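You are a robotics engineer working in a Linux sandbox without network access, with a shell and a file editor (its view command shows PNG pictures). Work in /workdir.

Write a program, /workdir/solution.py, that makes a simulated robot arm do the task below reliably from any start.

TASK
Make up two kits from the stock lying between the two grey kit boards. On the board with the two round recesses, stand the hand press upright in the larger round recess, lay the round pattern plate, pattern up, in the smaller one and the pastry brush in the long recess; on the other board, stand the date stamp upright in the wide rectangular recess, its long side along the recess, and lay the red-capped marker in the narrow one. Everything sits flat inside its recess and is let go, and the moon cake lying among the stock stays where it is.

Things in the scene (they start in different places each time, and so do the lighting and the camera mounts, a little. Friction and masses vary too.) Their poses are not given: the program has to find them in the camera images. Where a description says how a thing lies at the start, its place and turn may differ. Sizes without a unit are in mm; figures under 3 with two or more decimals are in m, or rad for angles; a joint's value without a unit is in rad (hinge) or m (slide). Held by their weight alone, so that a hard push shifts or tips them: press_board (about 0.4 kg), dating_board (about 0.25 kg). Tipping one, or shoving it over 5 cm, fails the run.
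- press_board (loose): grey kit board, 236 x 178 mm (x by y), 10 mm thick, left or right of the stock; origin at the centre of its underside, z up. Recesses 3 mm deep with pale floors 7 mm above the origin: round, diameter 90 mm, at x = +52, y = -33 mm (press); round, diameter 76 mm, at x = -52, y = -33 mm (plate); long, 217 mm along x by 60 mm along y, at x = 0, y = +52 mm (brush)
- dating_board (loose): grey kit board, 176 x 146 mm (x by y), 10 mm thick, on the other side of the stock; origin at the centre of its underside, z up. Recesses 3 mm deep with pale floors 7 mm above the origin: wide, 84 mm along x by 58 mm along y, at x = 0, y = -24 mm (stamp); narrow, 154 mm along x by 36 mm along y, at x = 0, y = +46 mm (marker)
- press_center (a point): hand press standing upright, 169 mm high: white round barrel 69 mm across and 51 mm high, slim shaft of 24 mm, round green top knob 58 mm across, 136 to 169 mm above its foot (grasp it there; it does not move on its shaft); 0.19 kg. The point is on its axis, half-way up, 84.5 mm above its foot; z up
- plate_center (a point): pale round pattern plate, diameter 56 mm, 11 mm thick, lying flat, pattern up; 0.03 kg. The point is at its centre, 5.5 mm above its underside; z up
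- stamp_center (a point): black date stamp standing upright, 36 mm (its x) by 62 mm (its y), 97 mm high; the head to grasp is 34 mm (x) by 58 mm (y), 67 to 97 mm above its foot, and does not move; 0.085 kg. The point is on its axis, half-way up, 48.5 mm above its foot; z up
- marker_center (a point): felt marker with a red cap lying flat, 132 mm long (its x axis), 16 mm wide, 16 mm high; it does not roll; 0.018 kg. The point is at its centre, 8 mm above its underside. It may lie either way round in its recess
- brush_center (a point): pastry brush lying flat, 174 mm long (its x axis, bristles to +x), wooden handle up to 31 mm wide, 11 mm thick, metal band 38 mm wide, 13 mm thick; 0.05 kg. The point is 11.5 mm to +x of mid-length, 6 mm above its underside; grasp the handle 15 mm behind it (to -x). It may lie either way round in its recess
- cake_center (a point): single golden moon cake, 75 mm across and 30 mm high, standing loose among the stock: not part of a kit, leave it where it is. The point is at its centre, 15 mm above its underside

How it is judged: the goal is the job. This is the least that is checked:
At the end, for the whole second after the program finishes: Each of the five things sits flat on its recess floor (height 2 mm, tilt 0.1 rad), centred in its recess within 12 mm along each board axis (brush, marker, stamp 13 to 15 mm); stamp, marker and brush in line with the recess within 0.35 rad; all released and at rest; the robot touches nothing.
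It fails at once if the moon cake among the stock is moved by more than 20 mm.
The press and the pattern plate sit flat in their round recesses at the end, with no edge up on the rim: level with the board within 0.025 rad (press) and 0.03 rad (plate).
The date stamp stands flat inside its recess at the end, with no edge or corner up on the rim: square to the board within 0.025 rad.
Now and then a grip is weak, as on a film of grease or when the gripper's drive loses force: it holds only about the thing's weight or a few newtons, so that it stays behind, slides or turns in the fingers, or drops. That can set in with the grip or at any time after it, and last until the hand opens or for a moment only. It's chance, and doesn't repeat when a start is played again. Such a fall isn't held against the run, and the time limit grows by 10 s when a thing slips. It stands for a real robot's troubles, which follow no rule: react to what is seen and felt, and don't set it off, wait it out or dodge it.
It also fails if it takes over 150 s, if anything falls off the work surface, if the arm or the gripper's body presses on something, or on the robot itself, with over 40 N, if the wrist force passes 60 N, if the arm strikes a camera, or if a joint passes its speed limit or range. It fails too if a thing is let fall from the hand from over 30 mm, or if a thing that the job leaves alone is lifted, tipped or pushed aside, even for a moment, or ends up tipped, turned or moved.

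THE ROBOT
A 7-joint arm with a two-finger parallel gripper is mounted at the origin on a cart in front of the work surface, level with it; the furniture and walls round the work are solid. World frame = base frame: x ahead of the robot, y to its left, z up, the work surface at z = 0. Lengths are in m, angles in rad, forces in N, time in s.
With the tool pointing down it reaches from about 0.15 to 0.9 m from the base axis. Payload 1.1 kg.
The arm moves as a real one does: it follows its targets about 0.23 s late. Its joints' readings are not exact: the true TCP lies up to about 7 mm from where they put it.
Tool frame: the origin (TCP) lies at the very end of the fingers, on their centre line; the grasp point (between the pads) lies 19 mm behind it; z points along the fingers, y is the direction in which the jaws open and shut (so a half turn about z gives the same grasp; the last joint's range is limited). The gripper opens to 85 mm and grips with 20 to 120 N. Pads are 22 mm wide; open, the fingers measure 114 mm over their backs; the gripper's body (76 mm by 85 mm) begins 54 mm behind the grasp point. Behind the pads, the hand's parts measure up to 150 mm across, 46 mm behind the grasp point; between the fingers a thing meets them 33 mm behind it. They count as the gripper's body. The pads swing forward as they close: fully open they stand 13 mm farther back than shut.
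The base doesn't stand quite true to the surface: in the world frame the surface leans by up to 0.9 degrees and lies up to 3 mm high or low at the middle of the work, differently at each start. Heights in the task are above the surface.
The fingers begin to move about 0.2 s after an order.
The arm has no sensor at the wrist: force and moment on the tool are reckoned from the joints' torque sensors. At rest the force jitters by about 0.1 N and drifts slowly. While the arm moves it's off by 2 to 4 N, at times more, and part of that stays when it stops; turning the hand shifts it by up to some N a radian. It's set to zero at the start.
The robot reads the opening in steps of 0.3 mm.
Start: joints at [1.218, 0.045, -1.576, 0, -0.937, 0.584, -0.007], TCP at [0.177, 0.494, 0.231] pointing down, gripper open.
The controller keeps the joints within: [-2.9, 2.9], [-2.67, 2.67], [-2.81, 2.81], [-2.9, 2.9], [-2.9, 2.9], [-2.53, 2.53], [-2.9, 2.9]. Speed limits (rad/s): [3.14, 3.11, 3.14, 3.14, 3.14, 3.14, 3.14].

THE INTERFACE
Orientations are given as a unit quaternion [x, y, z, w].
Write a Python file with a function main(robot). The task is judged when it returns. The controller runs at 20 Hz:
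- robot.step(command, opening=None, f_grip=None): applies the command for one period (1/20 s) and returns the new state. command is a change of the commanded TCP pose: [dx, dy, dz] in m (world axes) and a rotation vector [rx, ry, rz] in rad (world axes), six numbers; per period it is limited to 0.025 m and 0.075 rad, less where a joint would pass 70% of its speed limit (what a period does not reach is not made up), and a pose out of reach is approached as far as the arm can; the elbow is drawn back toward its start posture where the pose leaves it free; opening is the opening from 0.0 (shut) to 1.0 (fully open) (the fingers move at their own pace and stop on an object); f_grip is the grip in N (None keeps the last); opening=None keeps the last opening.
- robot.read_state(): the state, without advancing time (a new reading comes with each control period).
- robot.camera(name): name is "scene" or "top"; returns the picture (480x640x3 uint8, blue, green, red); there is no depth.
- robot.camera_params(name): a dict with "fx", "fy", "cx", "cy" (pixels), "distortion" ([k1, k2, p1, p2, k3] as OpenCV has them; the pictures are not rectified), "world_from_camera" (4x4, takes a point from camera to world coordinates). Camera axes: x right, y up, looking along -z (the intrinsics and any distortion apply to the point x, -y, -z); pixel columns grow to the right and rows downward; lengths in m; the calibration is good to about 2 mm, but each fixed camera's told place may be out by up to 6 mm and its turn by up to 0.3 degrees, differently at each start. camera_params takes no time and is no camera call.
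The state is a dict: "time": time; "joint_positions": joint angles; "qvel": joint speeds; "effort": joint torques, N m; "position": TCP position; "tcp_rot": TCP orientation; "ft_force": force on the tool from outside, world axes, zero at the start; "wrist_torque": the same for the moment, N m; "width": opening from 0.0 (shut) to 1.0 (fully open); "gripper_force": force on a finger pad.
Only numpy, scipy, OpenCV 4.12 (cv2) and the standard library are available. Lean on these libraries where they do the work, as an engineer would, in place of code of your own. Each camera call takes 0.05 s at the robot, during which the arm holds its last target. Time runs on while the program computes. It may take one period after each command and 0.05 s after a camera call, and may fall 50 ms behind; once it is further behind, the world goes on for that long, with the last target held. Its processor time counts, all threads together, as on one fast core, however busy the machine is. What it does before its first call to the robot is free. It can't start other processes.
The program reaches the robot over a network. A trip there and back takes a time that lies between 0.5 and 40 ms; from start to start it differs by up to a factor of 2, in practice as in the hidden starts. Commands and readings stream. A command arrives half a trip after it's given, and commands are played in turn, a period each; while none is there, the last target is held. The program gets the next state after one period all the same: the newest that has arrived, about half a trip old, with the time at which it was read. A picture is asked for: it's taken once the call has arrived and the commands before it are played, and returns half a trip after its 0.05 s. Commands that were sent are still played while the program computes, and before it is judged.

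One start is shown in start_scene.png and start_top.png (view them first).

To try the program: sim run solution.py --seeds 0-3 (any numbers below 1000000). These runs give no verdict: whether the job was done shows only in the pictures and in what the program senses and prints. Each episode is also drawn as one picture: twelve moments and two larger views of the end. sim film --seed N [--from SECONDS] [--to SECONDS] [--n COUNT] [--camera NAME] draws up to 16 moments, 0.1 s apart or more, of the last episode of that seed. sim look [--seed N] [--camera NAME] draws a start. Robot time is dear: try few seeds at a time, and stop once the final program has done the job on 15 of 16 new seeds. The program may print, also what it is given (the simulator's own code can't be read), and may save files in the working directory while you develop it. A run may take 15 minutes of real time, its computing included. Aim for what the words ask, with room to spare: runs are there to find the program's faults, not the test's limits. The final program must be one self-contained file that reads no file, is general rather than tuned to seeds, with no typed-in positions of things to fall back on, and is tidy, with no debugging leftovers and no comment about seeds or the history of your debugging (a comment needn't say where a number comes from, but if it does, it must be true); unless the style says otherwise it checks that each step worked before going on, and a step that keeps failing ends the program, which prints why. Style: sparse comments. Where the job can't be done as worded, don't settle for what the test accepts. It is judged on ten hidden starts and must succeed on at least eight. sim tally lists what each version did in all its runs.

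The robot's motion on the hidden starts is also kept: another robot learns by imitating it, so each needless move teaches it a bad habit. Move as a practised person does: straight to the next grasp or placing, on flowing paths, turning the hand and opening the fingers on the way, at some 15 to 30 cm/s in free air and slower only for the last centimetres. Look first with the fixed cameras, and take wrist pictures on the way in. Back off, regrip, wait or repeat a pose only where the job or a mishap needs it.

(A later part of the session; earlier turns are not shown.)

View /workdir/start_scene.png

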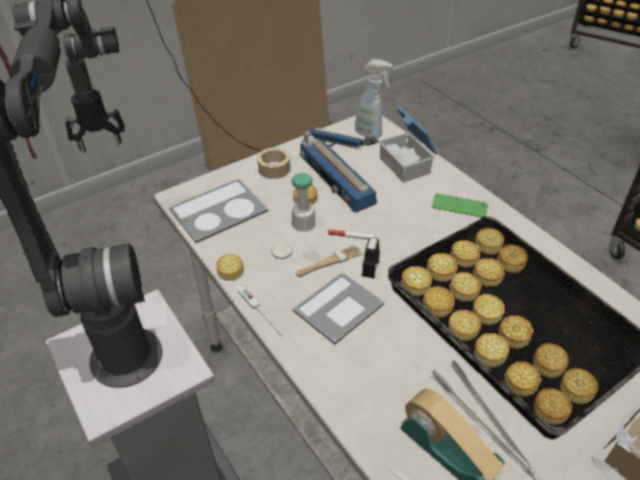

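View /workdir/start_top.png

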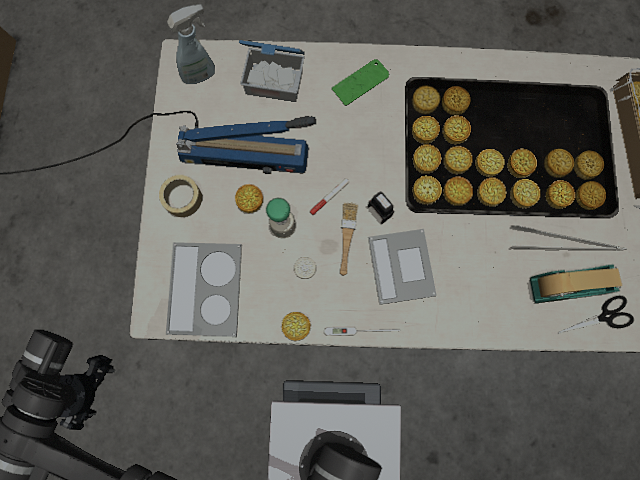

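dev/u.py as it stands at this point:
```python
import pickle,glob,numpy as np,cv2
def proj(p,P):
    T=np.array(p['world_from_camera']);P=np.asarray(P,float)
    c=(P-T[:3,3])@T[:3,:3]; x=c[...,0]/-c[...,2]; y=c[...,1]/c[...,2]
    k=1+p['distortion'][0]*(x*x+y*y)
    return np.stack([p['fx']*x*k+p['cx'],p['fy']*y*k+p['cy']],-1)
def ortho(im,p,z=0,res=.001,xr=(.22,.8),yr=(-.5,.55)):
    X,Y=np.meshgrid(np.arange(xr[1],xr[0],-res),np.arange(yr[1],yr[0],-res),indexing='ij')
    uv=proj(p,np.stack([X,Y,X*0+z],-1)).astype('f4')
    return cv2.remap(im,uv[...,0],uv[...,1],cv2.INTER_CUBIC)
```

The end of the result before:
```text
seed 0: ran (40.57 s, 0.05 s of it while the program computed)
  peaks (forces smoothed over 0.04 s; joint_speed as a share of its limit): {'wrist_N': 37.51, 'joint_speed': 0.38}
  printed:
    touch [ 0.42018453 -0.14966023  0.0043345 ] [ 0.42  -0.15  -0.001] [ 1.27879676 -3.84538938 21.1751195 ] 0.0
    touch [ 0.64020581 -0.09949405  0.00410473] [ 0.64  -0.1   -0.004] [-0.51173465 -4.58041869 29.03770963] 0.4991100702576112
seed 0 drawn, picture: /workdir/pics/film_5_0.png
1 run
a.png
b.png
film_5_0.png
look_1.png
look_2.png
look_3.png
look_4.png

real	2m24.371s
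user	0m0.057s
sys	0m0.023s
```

```bash
cd /workdir; python3 - <<'E'
import sys;sys.path.insert(0,'dev')
from u import *
log,pics,P=pickle.load(open('data/ex1.pkl','rb'))
np.set_printoptions(precision=4,suppress=True,linewidth=200)
for c,i in(('top',2),('scene',3)):
    t=[]
    for pc in pics:
        u,v=proj(P[c],pc[1]['position']+[0,0,.05]).astype(int)
        im=cv2.copyMakeBorder(pc[i],100,100,100,100,0)[v+40:v+160,u+40:u+160]
        im=cv2.resize(im,None,fx=2.5,fy=2.5,interpolation=cv2.INTER_CUBIC)
        q=(proj(P[c],pc[1]['position'])-[u-60,v-60]+.5)*2.5
        cv2.circle(im,tuple(q.astype(int)),2,(0,0,255),-1)
        t.append(im)
    t+= [t[0]*0]*(-len(t)%6)
    cv2.imwrite(f'pics/{c}.png',np.vstack([np.hstack(t[k:k+6]) for k in range(0,len(t),6)]))
for pc in pics: print(pc[0],pc[1]['position'],round(pc[1]['width'],3),pc[1]['joint_positions'],pc[1]['ft_force'])
for s,p,y,o in log:
    if p[2]<.018 or 11.5<s['time']<15: print(round(s['time'],3),p,s['position'],s['ft_force'],o,round(s['width'],3),round(s['gripper_force'],1))
E
```

View /workdir/pics/top.png

View /workdir/pics/scene.png

View /workdir/pics/film_5_0.png

```text
start [0.1773 0.4937 0.2306] 0.998 [ 1.2185  0.0452 -1.5765  0.0001 -0.9369  0.5844 -0.0075] [0. 0. 0.]
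a [0.4496 0.3808 0.0811] 0.998 [ 0.696   0.3086 -1.6008  0.0001 -0.7796  0.4509 -0.0052] [ 0.5438 -0.1129 -1.0011]
a [0.4508 0.3804 0.0511] 0.499 [ 0.695   0.3458 -1.6212 -0.0012 -0.7562  0.4176  1.5955] [ 2.8422 -9.0386 -0.0404]
a [0.4499 0.3806 0.0502] 0.199 [ 0.695   0.3458 -1.6231  0.0006 -0.7562  0.4156 -1.306 ] [-5.116 -1.006  0.242]
a [0.4998 0.1015 0.2509] 0.998 [ 0.1924  0.0006 -1.5784  0.0004 -0.9626  0.5991  0.1904] [ 4.9009 -3.1678 -0.1188]
a [ 0.4208 -0.15    0.0421] 0.998 [-0.3511  0.0445 -1.9889 -0.0001 -0.8147  0.2905 -0.3515] [ 3.1055 -4.3543  0.8721]
o [ 0.4202 -0.1499  0.0407] 0.749 [-0.3513  0.0464 -1.9905 -0.0001 -0.813   0.2899 -0.3515] [ 4.0108 -4.7842  0.2728]
o [ 0.4204 -0.15    0.0407] 0.499 [-0.3513  0.0464 -1.9906 -0.0001 -0.8124  0.2899 -0.3515] [ 3.9062 -4.5783  0.0476]
o [ 0.4201 -0.1496  0.0405] 0.25 [-0.3513  0.0464 -1.991   0.0004 -0.8118  0.2913 -0.3515] [ 3.7386 -5.7369 -0.6051]
o [ 0.4201 -0.1496  0.0405] 0.0 [-0.3513  0.0464 -1.991   0.0004 -0.8115  0.2917 -0.3515] [ 3.7666 -5.8069 -0.4206]
touch [ 0.4202 -0.1497  0.0043] 0.0 [-0.3513  0.1067 -2.0172  0.0004 -0.7673  0.2496 -0.3515] [-0.2337 -2.8459 34.8857]
a [ 0.4198 -0.1498  0.0396] 0.998 [-0.3528  0.0479 -1.9917  0.0014 -0.8099  0.292  -1.3513] [ 0.9908  1.0659 -1.3637]
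o [ 0.42   -0.1499  0.0407] 0.749 [-0.3528  0.0465 -1.9906  0.0014 -0.8109  0.2932 -1.3528] [ 0.5378 -0.0776 -1.0284]
o [ 0.4201 -0.1496  0.0407] 0.499 [-0.3521  0.0465 -1.9906  0.0014 -0.8109  0.2933 -1.3528] [ 1.0413 -0.5625 -1.314 ]
o [ 0.4201 -0.1496  0.0407] 0.25 [-0.3521  0.0465 -1.9906  0.0014 -0.8109  0.2933 -1.3528] [ 0.9295 -0.57   -1.1434]
o [ 0.4201 -0.1496  0.0407] 0.0 [-0.3521  0.0465 -1.9906  0.0014 -0.8109  0.2933 -1.3528] [ 0.8681 -0.6007 -1.0011]
a [ 0.4205 -0.1492  0.041 ] 0.998 [-0.3501  0.0457 -1.9906  0.0006 -0.8109  0.2933  0.6495] [  2.0537 -10.4398  -1.0446]
o [ 0.4203 -0.1497  0.041 ] 0.749 [-0.3501  0.0457 -1.9906 -0.001  -0.8109  0.2933  0.6503] [ 2.2256 -9.9945 -1.289 ]
o [ 0.4203 -0.1497  0.041 ] 0.499 [-0.3501  0.0457 -1.9906 -0.001  -0.8109  0.2933  0.6503] [ 2.2501 -9.8929 -1.0255]
o [ 0.4203 -0.1497  0.041 ] 0.25 [-0.3501  0.0457 -1.9906 -0.001  -0.8109  0.2933  0.6503] [ 2.3329 -9.9806 -1.068 ]
o [ 0.4203 -0.1497  0.041 ] 0.0 [-0.3501  0.0457 -1.9906 -0.001  -0.8109  0.2933  0.6503] [ 2.3259 -9.9795 -0.9469]
a [ 0.4202 -0.2986  0.0507] 0.499 [-0.6242  0.1859 -1.8162 -0.0018 -0.7814  0.3571  0.8734] [ -0.4117 -10.9017   0.1008]
a [ 0.64   -0.1003  0.0508] 0.499 [-0.1613  0.4664 -1.4641 -0.0004 -0.7245  0.4849 -0.1598] [ 3.2744 -4.9042 -1.0768]
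touch [ 0.6402 -0.0995  0.0041] 0.499 [-0.1605  0.5241 -1.4885  0.0006 -0.6927  0.4353 -0.1613] [-1.8886 -5.1473 32.4121]
11.55 [0.4711 0.2156 0.25  ] [0.458  0.2725 0.2523] [ 2.6269 -0.3711 -1.1276] 1 0.998 0.0
11.6 [0.475 0.2   0.25 ] [0.4605 0.2615 0.2523] [ 1.9737 -1.2629  0.4382] 1 0.998 0.0
11.65 [0.4789 0.1844 0.25  ] [0.4636 0.2494 0.2523] [ 3.8082 -1.5198 -0.2707] 1 0.998 0.0
11.7 [0.4827 0.1691 0.25  ] [0.4671 0.2362 0.2524] [ 3.6945 -1.1393 -0.6961] 1 0.998 0.0
11.75 [0.4863 0.1546 0.25  ] [0.4708 0.2222 0.2524] [ 3.0663 -1.7309 -0.5892] 1 0.998 0.0
11.8 [0.4897 0.1412 0.25  ] [0.4746 0.2076 0.2525] [ 4.3526 -1.542  -0.7033] 1 0.998 0.0
11.85 [0.4927 0.1293 0.25  ] [0.4783 0.1929 0.2526] [ 3.7344 -2.5419 -0.6868] 1 0.998 0.0
11.9 [0.4952 0.1191 0.25  ] [0.482  0.1784 0.2526] [ 4.8164 -2.8707 -0.769 ] 1 0.998 0.0
11.95 [0.4973 0.1109 0.25  ] [0.4854 0.1644 0.2526] [ 4.8736 -3.2569 -0.6226] 1 0.998 0.0
12.0 [0.4988 0.1049 0.25  ] [0.4886 0.1513 0.2526] [ 4.0357 -3.7952 -0.8701] 1 0.998 0.0
12.05 [0.4997 0.1012 0.25  ] [0.4915 0.1394 0.2526] [ 3.822  -3.5187 -0.6951] 1 0.998 0.0
12.1 [0.5  0.1  0.25] [0.4939 0.1289 0.2526] [ 3.9406 -4.1382 -0.3196] 1 0.998 0.0
12.15 [0.5  0.1  0.25] [0.4959 0.1203 0.2525] [ 5.2777 -4.2052 -0.8139] 1 0.998 0.0
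12.2 [0.5  0.1  0.25] [0.4975 0.1136 0.2524] [ 3.9709 -3.6095  0.1575] 1 0.998 0.0
12.25 [0.5  0.1  0.25] [0.4986 0.109  0.2522] [ 3.3691 -3.2278  0.0367] 1 0.998 0.0
12.3 [0.5  0.1  0.25] [0.4992 0.1061 0.2519] [ 3.6915 -3.4165 -0.5463] 1 0.998 0.0
12.35 [0.5  0.1  0.25] [0.4994 0.1043 0.2516] [ 3.5607 -3.1108  0.5864] 1 0.998 0.0
12.4 [0.5  0.1  0.25] [0.4996 0.1033 0.2514] [ 3.2807 -3.7034 -0.1193] 1 0.998 0.0
12.45 [0.5  0.1  0.25] [0.4996 0.1027 0.2512] [ 3.8565 -3.4056 -0.4488] 1 0.998 0.0
12.5 [0.5  0.1  0.25] [0.4997 0.1022 0.2511] [ 5.0289 -3.4977 -0.0615] 1 0.998 0.0
12.55 [0.5  0.1  0.25] [0.4998 0.1018 0.251 ] [ 4.7706 -3.4052 -0.0655] 1 0.998 0.0
12.6 [0.5  0.1  0.25] [0.4998 0.1015 0.2509] [ 4.9009 -3.1678 -0.1188] 1 0.998 0.0
12.775 [0.4997 0.0992 0.2497] [0.4999 0.1009 0.2508] [ 4.8668 -2.7979 -0.2703] 1 0.998 0.0
12.825 [0.499  0.0969 0.2487] [0.4999 0.1008 0.2507] [ 5.1195 -2.9617 -0.1597] 1 0.998 0.0
12.875 [0.4978 0.093  0.2472] [0.4999 0.1005 0.2506] [ 4.8746 -3.2551  0.026 ] 1 0.998 0.0
12.925 [0.496  0.0876 0.245 ] [0.4998 0.0999 0.2503] [ 4.9732 -3.6153 -0.0258] 1 0.998 0.0
12.975 [0.4939 0.0808 0.2423] [0.4995 0.0985 0.2497] [ 5.3969 -3.9213  0.2126] 1 0.998 0.0
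13.025 [0.4913 0.0727 0.2391] [0.4989 0.0961 0.2487] [ 4.4545 -3.6191  0.287 ] 1 0.998 0.0
13.075 [0.4883 0.0634 0.2354] [0.498  0.0925 0.2473] [ 5.2518 -2.622   0.8191] 1 0.998 0.0
13.125 [0.4849 0.0529 0.2312] [0.4965 0.0875 0.2454] [ 4.2926 -3.5062  0.4824] 1 0.998 0.0
13.175 [0.4813 0.0415 0.2266] [0.4945 0.0812 0.2429] [ 4.3962 -2.7598  0.4064] 1 0.998 0.0
13.225 [0.4774 0.0292 0.2217] [0.4921 0.0737 0.24  ] [ 4.699  -3.8402  0.019 ] 1 0.998 0.0
13.275 [0.4732 0.0163 0.2165] [0.4894 0.0649 0.2366] [ 4.7107 -4.4168 -0.0443] 1 0.998 0.0
13.325 [0.4689 0.0028 0.2111] [0.4864 0.0552 0.2328] [ 3.551  -3.6218  0.518 ] 1 0.998 0.0
13.375 [ 0.4645 -0.011   0.2056] [0.4831 0.0445 0.2286] [ 4.6133 -2.3324 -0.5857] 1 0.998 0.0
13.425 [ 0.46  -0.025  0.2  ] [0.4795 0.0329 0.224 ] [ 4.4015 -2.7845 -0.4425] 1 0.998 0.0
13.475 [ 0.4555 -0.039   0.1944] [0.4757 0.0206 0.2192] [ 4.8814 -3.2943  0.1954] 1 0.998 0.0
13.525 [ 0.4511 -0.0528  0.1889] [0.4715 0.0077 0.2141] [ 4.3211 -2.5861  0.3784] 1 0.998 0.0
13.575 [ 0.4468 -0.0663  0.1835] [ 0.467  -0.0055  0.2088] [ 5.2622 -4.4199  0.1554] 1 0.998 0.0
13.625 [ 0.4426 -0.0792  0.1783] [ 0.4623 -0.019   0.2033] [ 5.3937 -5.0274 -0.7514] 1 0.998 0.0
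13.675 [ 0.4387 -0.0915  0.1734] [ 0.4573 -0.0325  0.1978] [ 4.3321 -4.086  -0.0791] 1 0.998 0.0
13.725 [ 0.4351 -0.1029  0.1688] [ 0.4526 -0.0459  0.1924] [ 5.2636 -3.0278 -0.6971] 1 0.998 0.0
13.775 [ 0.4317 -0.1134  0.1646] [ 0.4483 -0.059   0.1871] [ 4.2156 -3.4037  1.1784] 1 0.998 0.0
13.825 [ 0.4287 -0.1227  0.1609] [ 0.4442 -0.0717  0.182 ] [ 4.1639 -3.5601 -0.977 ] 1 0.998 0.0
13.875 [ 0.4261 -0.1308  0.1577] [ 0.4402 -0.0838  0.1771] [ 4.5452 -2.4656 -0.1464] 1 0.998 0.0
13.925 [ 0.424  -0.1376  0.155 ] [ 0.4363 -0.0952  0.1725] [ 3.8153 -4.5974 -0.6828] 1 0.998 0.0
13.975 [ 0.4222 -0.143   0.1528] [ 0.4328 -0.1057  0.1686] [ 4.032  -3.9876  0.6873] 1 0.998 0.0
14.025 [ 0.421  -0.1469  0.1513] [ 0.4297 -0.1152  0.1653] [ 4.1711 -3.9323 -0.8668] 1 0.998 0.0
14.075 [ 0.4203 -0.1492  0.1503] [ 0.427  -0.1237  0.1626] [ 4.444  -4.3746 -0.7067] 1 0.998 0.0
14.125 [ 0.42 -0.15  0.15] [ 0.4247 -0.1308  0.1603] [ 4.6483 -3.5263 -0.4357] 1 0.998 0.0
14.175 [ 0.42   -0.15    0.1473] [ 0.4228 -0.1367  0.1582] [ 4.2582 -4.384   0.4908] 1 0.998 0.0
14.225 [ 0.42   -0.15    0.1395] [ 0.4217 -0.1412  0.1564] [ 3.4336 -3.4801  0.4672] 1 0.998 0.0
14.275 [ 0.42   -0.15    0.1273] [ 0.4212 -0.1443  0.1544] [ 3.8969 -4.2923  0.0463] 1 0.998 0.0
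14.325 [ 0.42  -0.15   0.112] [ 0.4213 -0.1465  0.1515] [ 4.1537 -4.5282  0.6392] 1 0.998 0.0
14.375 [ 0.42  -0.15   0.095] [ 0.4217 -0.1479  0.1465] [ 4.0744 -4.7462  1.912 ] 1 0.998 0.0
14.425 [ 0.42  -0.15   0.078] [ 0.4221 -0.1488  0.1386] [ 3.6441 -5.0505  1.6061] 1 0.998 0.0
14.475 [ 0.42   -0.15    0.0627] [ 0.4223 -0.1493  0.1279] [ 4.6318 -4.7435  1.442 ] 1 0.998 0.0
14.525 [ 0.42   -0.15    0.0505] [ 0.4221 -0.1495  0.1147] [ 4.1678 -4.4006  1.2382] 1 0.998 0.0
14.575 [ 0.42   -0.15    0.0427] [ 0.4216 -0.1495  0.1003] [ 4.9757 -4.3325  0.8598] 1 0.998 0.0
14.625 [ 0.42 -0.15  0.04] [ 0.4209 -0.1493  0.0858] [ 4.0433 -4.715  -0.1243] 1 0.998 0.0
14.675 [ 0.42 -0.15  0.04] [ 0.42   -0.1491  0.0725] [ 4.7538 -3.8707 -1.115 ] 1 0.998 0.0
14.725 [ 0.42 -0.15  0.04] [ 0.419  -0.1488  0.0615] [ 4.0069 -5.0688 -0.6433] 1 0.998 0.0
14.775 [ 0.42 -0.15  0.04] [ 0.4184 -0.1487  0.0535] [ 4.6747 -3.8175 -0.6358] 1 0.998 0.0
14.825 [ 0.42 -0.15  0.04] [ 0.4184 -0.1488  0.0484] [ 4.1737 -4.7021 -0.2122] 1 0.998 0.0
14.875 [ 0.42 -0.15  0.04] [ 0.4189 -0.1491  0.0456] [ 4.6146 -5.1031  0.0478] 1 0.998 0.0
14.925 [ 0.42 -0.15  0.04] [ 0.4196 -0.1494  0.0441] [ 4.374  -4.6919 -0.2708] 1 0.998 0.0
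14.975 [ 0.42 -0.15  0.04] [ 0.4202 -0.1497  0.0433] [ 3.9236 -4.1535  0.0039] 1 0.998 0.0
19.5 [ 0.42  -0.15   0.017] [ 0.4203 -0.1497  0.0208] [ 3.8794 -3.9591 -0.0015] 0.0 0.0 0.0
19.55 [ 0.42  -0.15   0.016] [ 0.4204 -0.1497  0.0204] [ 4.3492 -3.6118  0.4047] 0.0 0.0 0.0
19.6 [ 0.42  -0.15   0.015] [ 0.4204 -0.1497  0.0197] [ 4.6846 -3.4253  0.4396] 0.0 0.0 0.0
19.65 [ 0.42  -0.15   0.014] [ 0.4203 -0.1497  0.0189] [ 4.3557 -3.4107  1.3827] 0.0 0.0 0.0
19.7 [ 0.42  -0.15   0.013] [ 0.4202 -0.1497  0.018 ] [ 4.2097 -4.3362  1.2893] 0.0 0.0 0.0
19.75 [ 0.42  -0.15   0.012] [ 0.4202 -0.1497  0.0171] [ 4.2267 -3.9823  0.965 ] 0.0 0.0 0.0
19.8 [ 0.42  -0.15   0.011] [ 0.4201 -0.1496  0.0161] [ 4.4699 -4.3239  0.9306] 0.0 0.0 0.0
19.85 [ 0.42 -0.15  0.01] [ 0.4201 -0.1496  0.0151] [ 4.0434 -4.5868  0.5194] 0.0 0.0 0.0
19.9 [ 0.42  -0.15   0.009] [ 0.4201 -0.1496  0.0141] [ 4.4224 -4.3454  0.765 ] 0.0 0.0 0.0
19.95 [ 0.42  -0.15   0.008] [ 0.4201 -0.1496  0.0131] [ 3.8943 -4.4931  0.8612] 0.0 0.0 0.0
20.0 [ 0.42  -0.15   0.007] [ 0.4201 -0.1496  0.0121] [ 4.2169 -3.9156  1.0611] 0.0 0.0 0.0
20.05 [ 0.42  -0.15   0.006] [ 0.4201 -0.1496  0.0111] [ 4.2025 -3.7142  1.0073] 0.0 0.0 0.0
20.1 [ 0.42  -0.15   0.005] [ 0.4201 -0.1496  0.0101] [ 4.3497 -3.7379  0.8343] 0.0 0.0 0.0
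20.15 [ 0.42  -0.15   0.004] [ 0.4201 -0.1497  0.0092] [ 4.4728 -3.8131  0.8204] 0.0 0.0 0.0
20.2 [ 0.42  -0.15   0.003] [ 0.4201 -0.1496  0.0082] [ 4.4208 -4.0673  0.5779] 0.0 0.0 0.0
20.25 [ 0.42  -0.15   0.002] [ 0.4202 -0.1497  0.0072] [ 4.2378 -4.5124  0.0106] 0.0 0.0 0.0
20.3 [ 0.42  -0.15   0.001] [ 0.4202 -0.1497  0.0062] [ 4.1568 -4.5532  0.589 ] 0.0 0.0 0.0
20.35 [ 0.42 -0.15 -0.  ] [ 0.4202 -0.1497  0.0052] [ 4.0964 -5.3167  0.455 ] 0.0 0.0 0.0
20.4 [ 0.42  -0.15  -0.001] [ 0.4202 -0.1497  0.0043] [ 1.2788 -3.8454 21.1751] 0.0 0.0 10.7
20.45 [ 0.42   -0.15    0.0043] [ 0.4202 -0.1497  0.0043] [-1.0383 -2.7642 35.9757] 0.0 0.0 17.4
20.5 [ 0.42   -0.15    0.0043] [ 0.4202 -0.1497  0.0043] [-0.4599 -2.8499 38.0957] 0.0 0.0 19.0
20.55 [ 0.42   -0.15    0.0043] [ 0.4202 -0.1497  0.0043] [-0.5844 -2.8726 37.155 ] 0.0 0.0 18.3
20.6 [ 0.42   -0.15    0.0043] [ 0.4202 -0.1497  0.0043] [-0.5037 -2.8434 37.5309] 0.0 0.0 18.5
20.65 [ 0.42   -0.15    0.0043] [ 0.4202 -0.1497  0.0043] [-0.5074 -2.7863 37.3953] 0.0 0.0 18.5
20.7 [ 0.42   -0.15    0.0043] [ 0.4202 -0.1497  0.0043] [-0.514  -2.7873 37.3908] 0.0 0.0 18.5
20.75 [ 0.42   -0.15    0.0043] [ 0.4202 -0.1497  0.0043] [-0.4745 -2.8154 37.4683] 0.0 0.0 18.5
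20.8 [ 0.42   -0.15    0.0043] [ 0.4202 -0.1497  0.0043] [-0.4939 -2.8201 37.4199] 0.0 0.0 18.5
20.85 [ 0.42   -0.15    0.0043] [ 0.4202 -0.1497  0.0043] [-0.5542 -2.8472 37.4728] 0.0 0.0 18.5
20.9 [ 0.42   -0.15    0.0043] [ 0.4202 -0.1497  0.0043] [-0.2126 -2.9222 35.0265] 0.0 0.0 17.3
20.95 [ 0.42   -0.15    0.0043] [ 0.4202 -0.1497  0.0043] [-0.2337 -2.8459 34.8857] 0.0 0.0 17.3
21.125 [ 0.42   -0.15    0.0045] [ 0.4202 -0.1497  0.0043] [-0.3046 -2.9225 34.8708] 1.0 0.0 17.3
21.175 [ 0.42   -0.15    0.0049] [ 0.4202 -0.1497  0.0043] [-0.3999 -2.8525 34.9276] 1.0 0.0 17.3
21.225 [ 0.42   -0.15    0.0056] [ 0.4202 -0.1497  0.0043] [-0.2487 -2.7888 35.2722] 1.0 0.0 17.3
21.275 [ 0.42   -0.15    0.0065] [ 0.4202 -0.1497  0.0043] [-0.3585 -2.5583 34.5762] 1.0 0.0 17.1
21.325 [ 0.42   -0.15    0.0077] [ 0.4204 -0.1501  0.0044] [  1.9033 -12.1175  26.6522] 1.0 0.051 13.2
21.375 [ 0.42   -0.15    0.0092] [ 0.4208 -0.1509  0.0046] [  4.0022 -16.8515  14.9581] 1.0 0.14 7.1
21.425 [ 0.42   -0.15    0.0108] [ 0.4208 -0.1512  0.0046] [ 5.7759 -7.8549  5.0657] 1.0 0.226 2.8
21.475 [ 0.42   -0.15    0.0126] [ 0.4207 -0.1508  0.0047] [ 4.001  -3.6768 -0.4149] 1.0 0.316 0.0
21.525 [ 0.42   -0.15    0.0146] [ 0.4204 -0.1504  0.005 ] [ 4.2251 -3.1776 -0.5431] 1.0 0.406 0.0
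21.575 [ 0.42   -0.15    0.0167] [ 0.4198 -0.1501  0.0057] [ 5.0056 -3.8167 -0.8709] 1.0 0.491 0.0
37.442 [ 0.64  -0.1    0.017] [ 0.6405 -0.0997  0.0214] [ 4.6039 -5.7941  1.1001] 0.5 0.499 0.0
37.492 [ 0.64   -0.1     0.0155] [ 0.6405 -0.0997  0.021 ] [ 4.5425 -5.7892  1.193 ] 0.5 0.499 0.0
37.542 [ 0.64  -0.1    0.014] [ 0.6406 -0.0998  0.0204] [ 4.6447 -5.3684  0.9599] 0.5 0.499 0.0
37.592 [ 0.64   -0.1     0.0125] [ 0.6406 -0.0998  0.0194] [ 4.6349 -5.4749  0.5126] 0.5 0.499 0.0
37.642 [ 0.64  -0.1    0.011] [ 0.6405 -0.0997  0.0182] [ 4.1876 -5.4121  0.6025] 0.5 0.499 0.0
37.692 [ 0.64   -0.1     0.0095] [ 0.6403 -0.0997  0.0168] [ 3.1948 -5.2923  0.8748] 0.5 0.499 0.0
37.742 [ 0.64  -0.1    0.008] [ 0.6402 -0.0997  0.0153] [ 3.979  -5.3597  1.8043] 0.5 0.499 0.0
37.792 [ 0.64   -0.1     0.0065] [ 0.6402 -0.0997  0.0138] [ 4.152  -4.7731  0.6737] 0.5 0.499 0.0
37.842 [ 0.64  -0.1    0.005] [ 0.6401 -0.0996  0.0123] [ 4.5163 -4.5615  0.5243] 0.5 0.499 0.0
37.892 [ 0.64   -0.1     0.0035] [ 0.6401 -0.0995  0.0108] [ 4.1313 -4.8537  0.8767] 0.5 0.499 0.0
37.942 [ 0.64  -0.1    0.002] [ 0.6401 -0.0995  0.0093] [ 4.0907 -3.7946 -0.0488] 0.5 0.499 0.0
37.992 [ 0.64   -0.1     0.0005] [ 0.6401 -0.0995  0.0078] [ 4.2769 -3.8726  0.0124] 0.5 0.499 0.0
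38.042 [ 0.64  -0.1   -0.001] [ 0.6402 -0.0995  0.0063] [ 3.9031 -3.9259  0.9784] 0.5 0.499 0.0
38.092 [ 0.64   -0.1    -0.0025] [ 0.6402 -0.0996  0.0049] [ 3.989  -4.7927  0.1801] 0.5 0.499 0.0
38.142 [ 0.64  -0.1   -0.004] [ 0.6402 -0.0995  0.0041] [-0.5117 -4.5804 29.0377] 0.5 0.499 14.9
38.192 [ 0.64   -0.1     0.0041] [ 0.6402 -0.0995  0.0041] [-1.5297 -5.6757 28.0377] 0.5 0.499 13.7
38.242 [ 0.64   -0.1     0.0041] [ 0.6402 -0.0995  0.0041] [-2.0439 -5.323  33.0669] 0.5 0.499 16.5
38.292 [ 0.64   -0.1     0.0041] [ 0.6402 -0.0995  0.0041] [-1.9317 -5.1627 32.5283] 0.5 0.499 16.3
38.342 [ 0.64   -0.1     0.0041] [ 0.6402 -0.0995  0.0041] [-1.882  -5.207  32.3631] 0.5 0.499 16.1
38.392 [ 0.64   -0.1     0.0041] [ 0.6402 -0.0995  0.0041] [-1.8863 -5.1817 32.4697] 0.5 0.499 16.2
38.442 [ 0.64   -0.1     0.0041] [ 0.6402 -0.0995  0.0041] [-1.8568 -5.1998 32.5075] 0.5 0.499 16.2
38.492 [ 0.64   -0.1     0.0041] [ 0.6402 -0.0995  0.0041] [-1.8812 -5.1726 32.4858] 0.5 0.499 16.2
38.542 [ 0.64   -0.1     0.0041] [ 0.6402 -0.0995  0.0041] [-1.8215 -5.1948 32.4064] 0.5 0.499 16.2
38.592 [ 0.64   -0.1     0.0041] [ 0.6402 -0.0995  0.0041] [-1.8133 -5.2305 32.5081] 0.5 0.499 16.2
38.642 [ 0.64   -0.1     0.0041] [ 0.6402 -0.0995  0.0041] [-1.8868 -5.1558 32.4304] 0.5 0.499 16.2
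38.692 [ 0.64   -0.1     0.0041] [ 0.6402 -0.0995  0.0041] [-1.8886 -5.1473 32.4121] 0.5 0.499 16.2
38.867 [ 0.64   -0.1     0.0059] [ 0.6402 -0.0995  0.0041] [-1.6573 -5.1786 30.7304] 0.5 0.499 15.3
38.917 [ 0.64   -0.1     0.0108] [ 0.6402 -0.0995  0.0041] [-1.6359 -5.1645 30.703 ] 0.5 0.499 15.3
```

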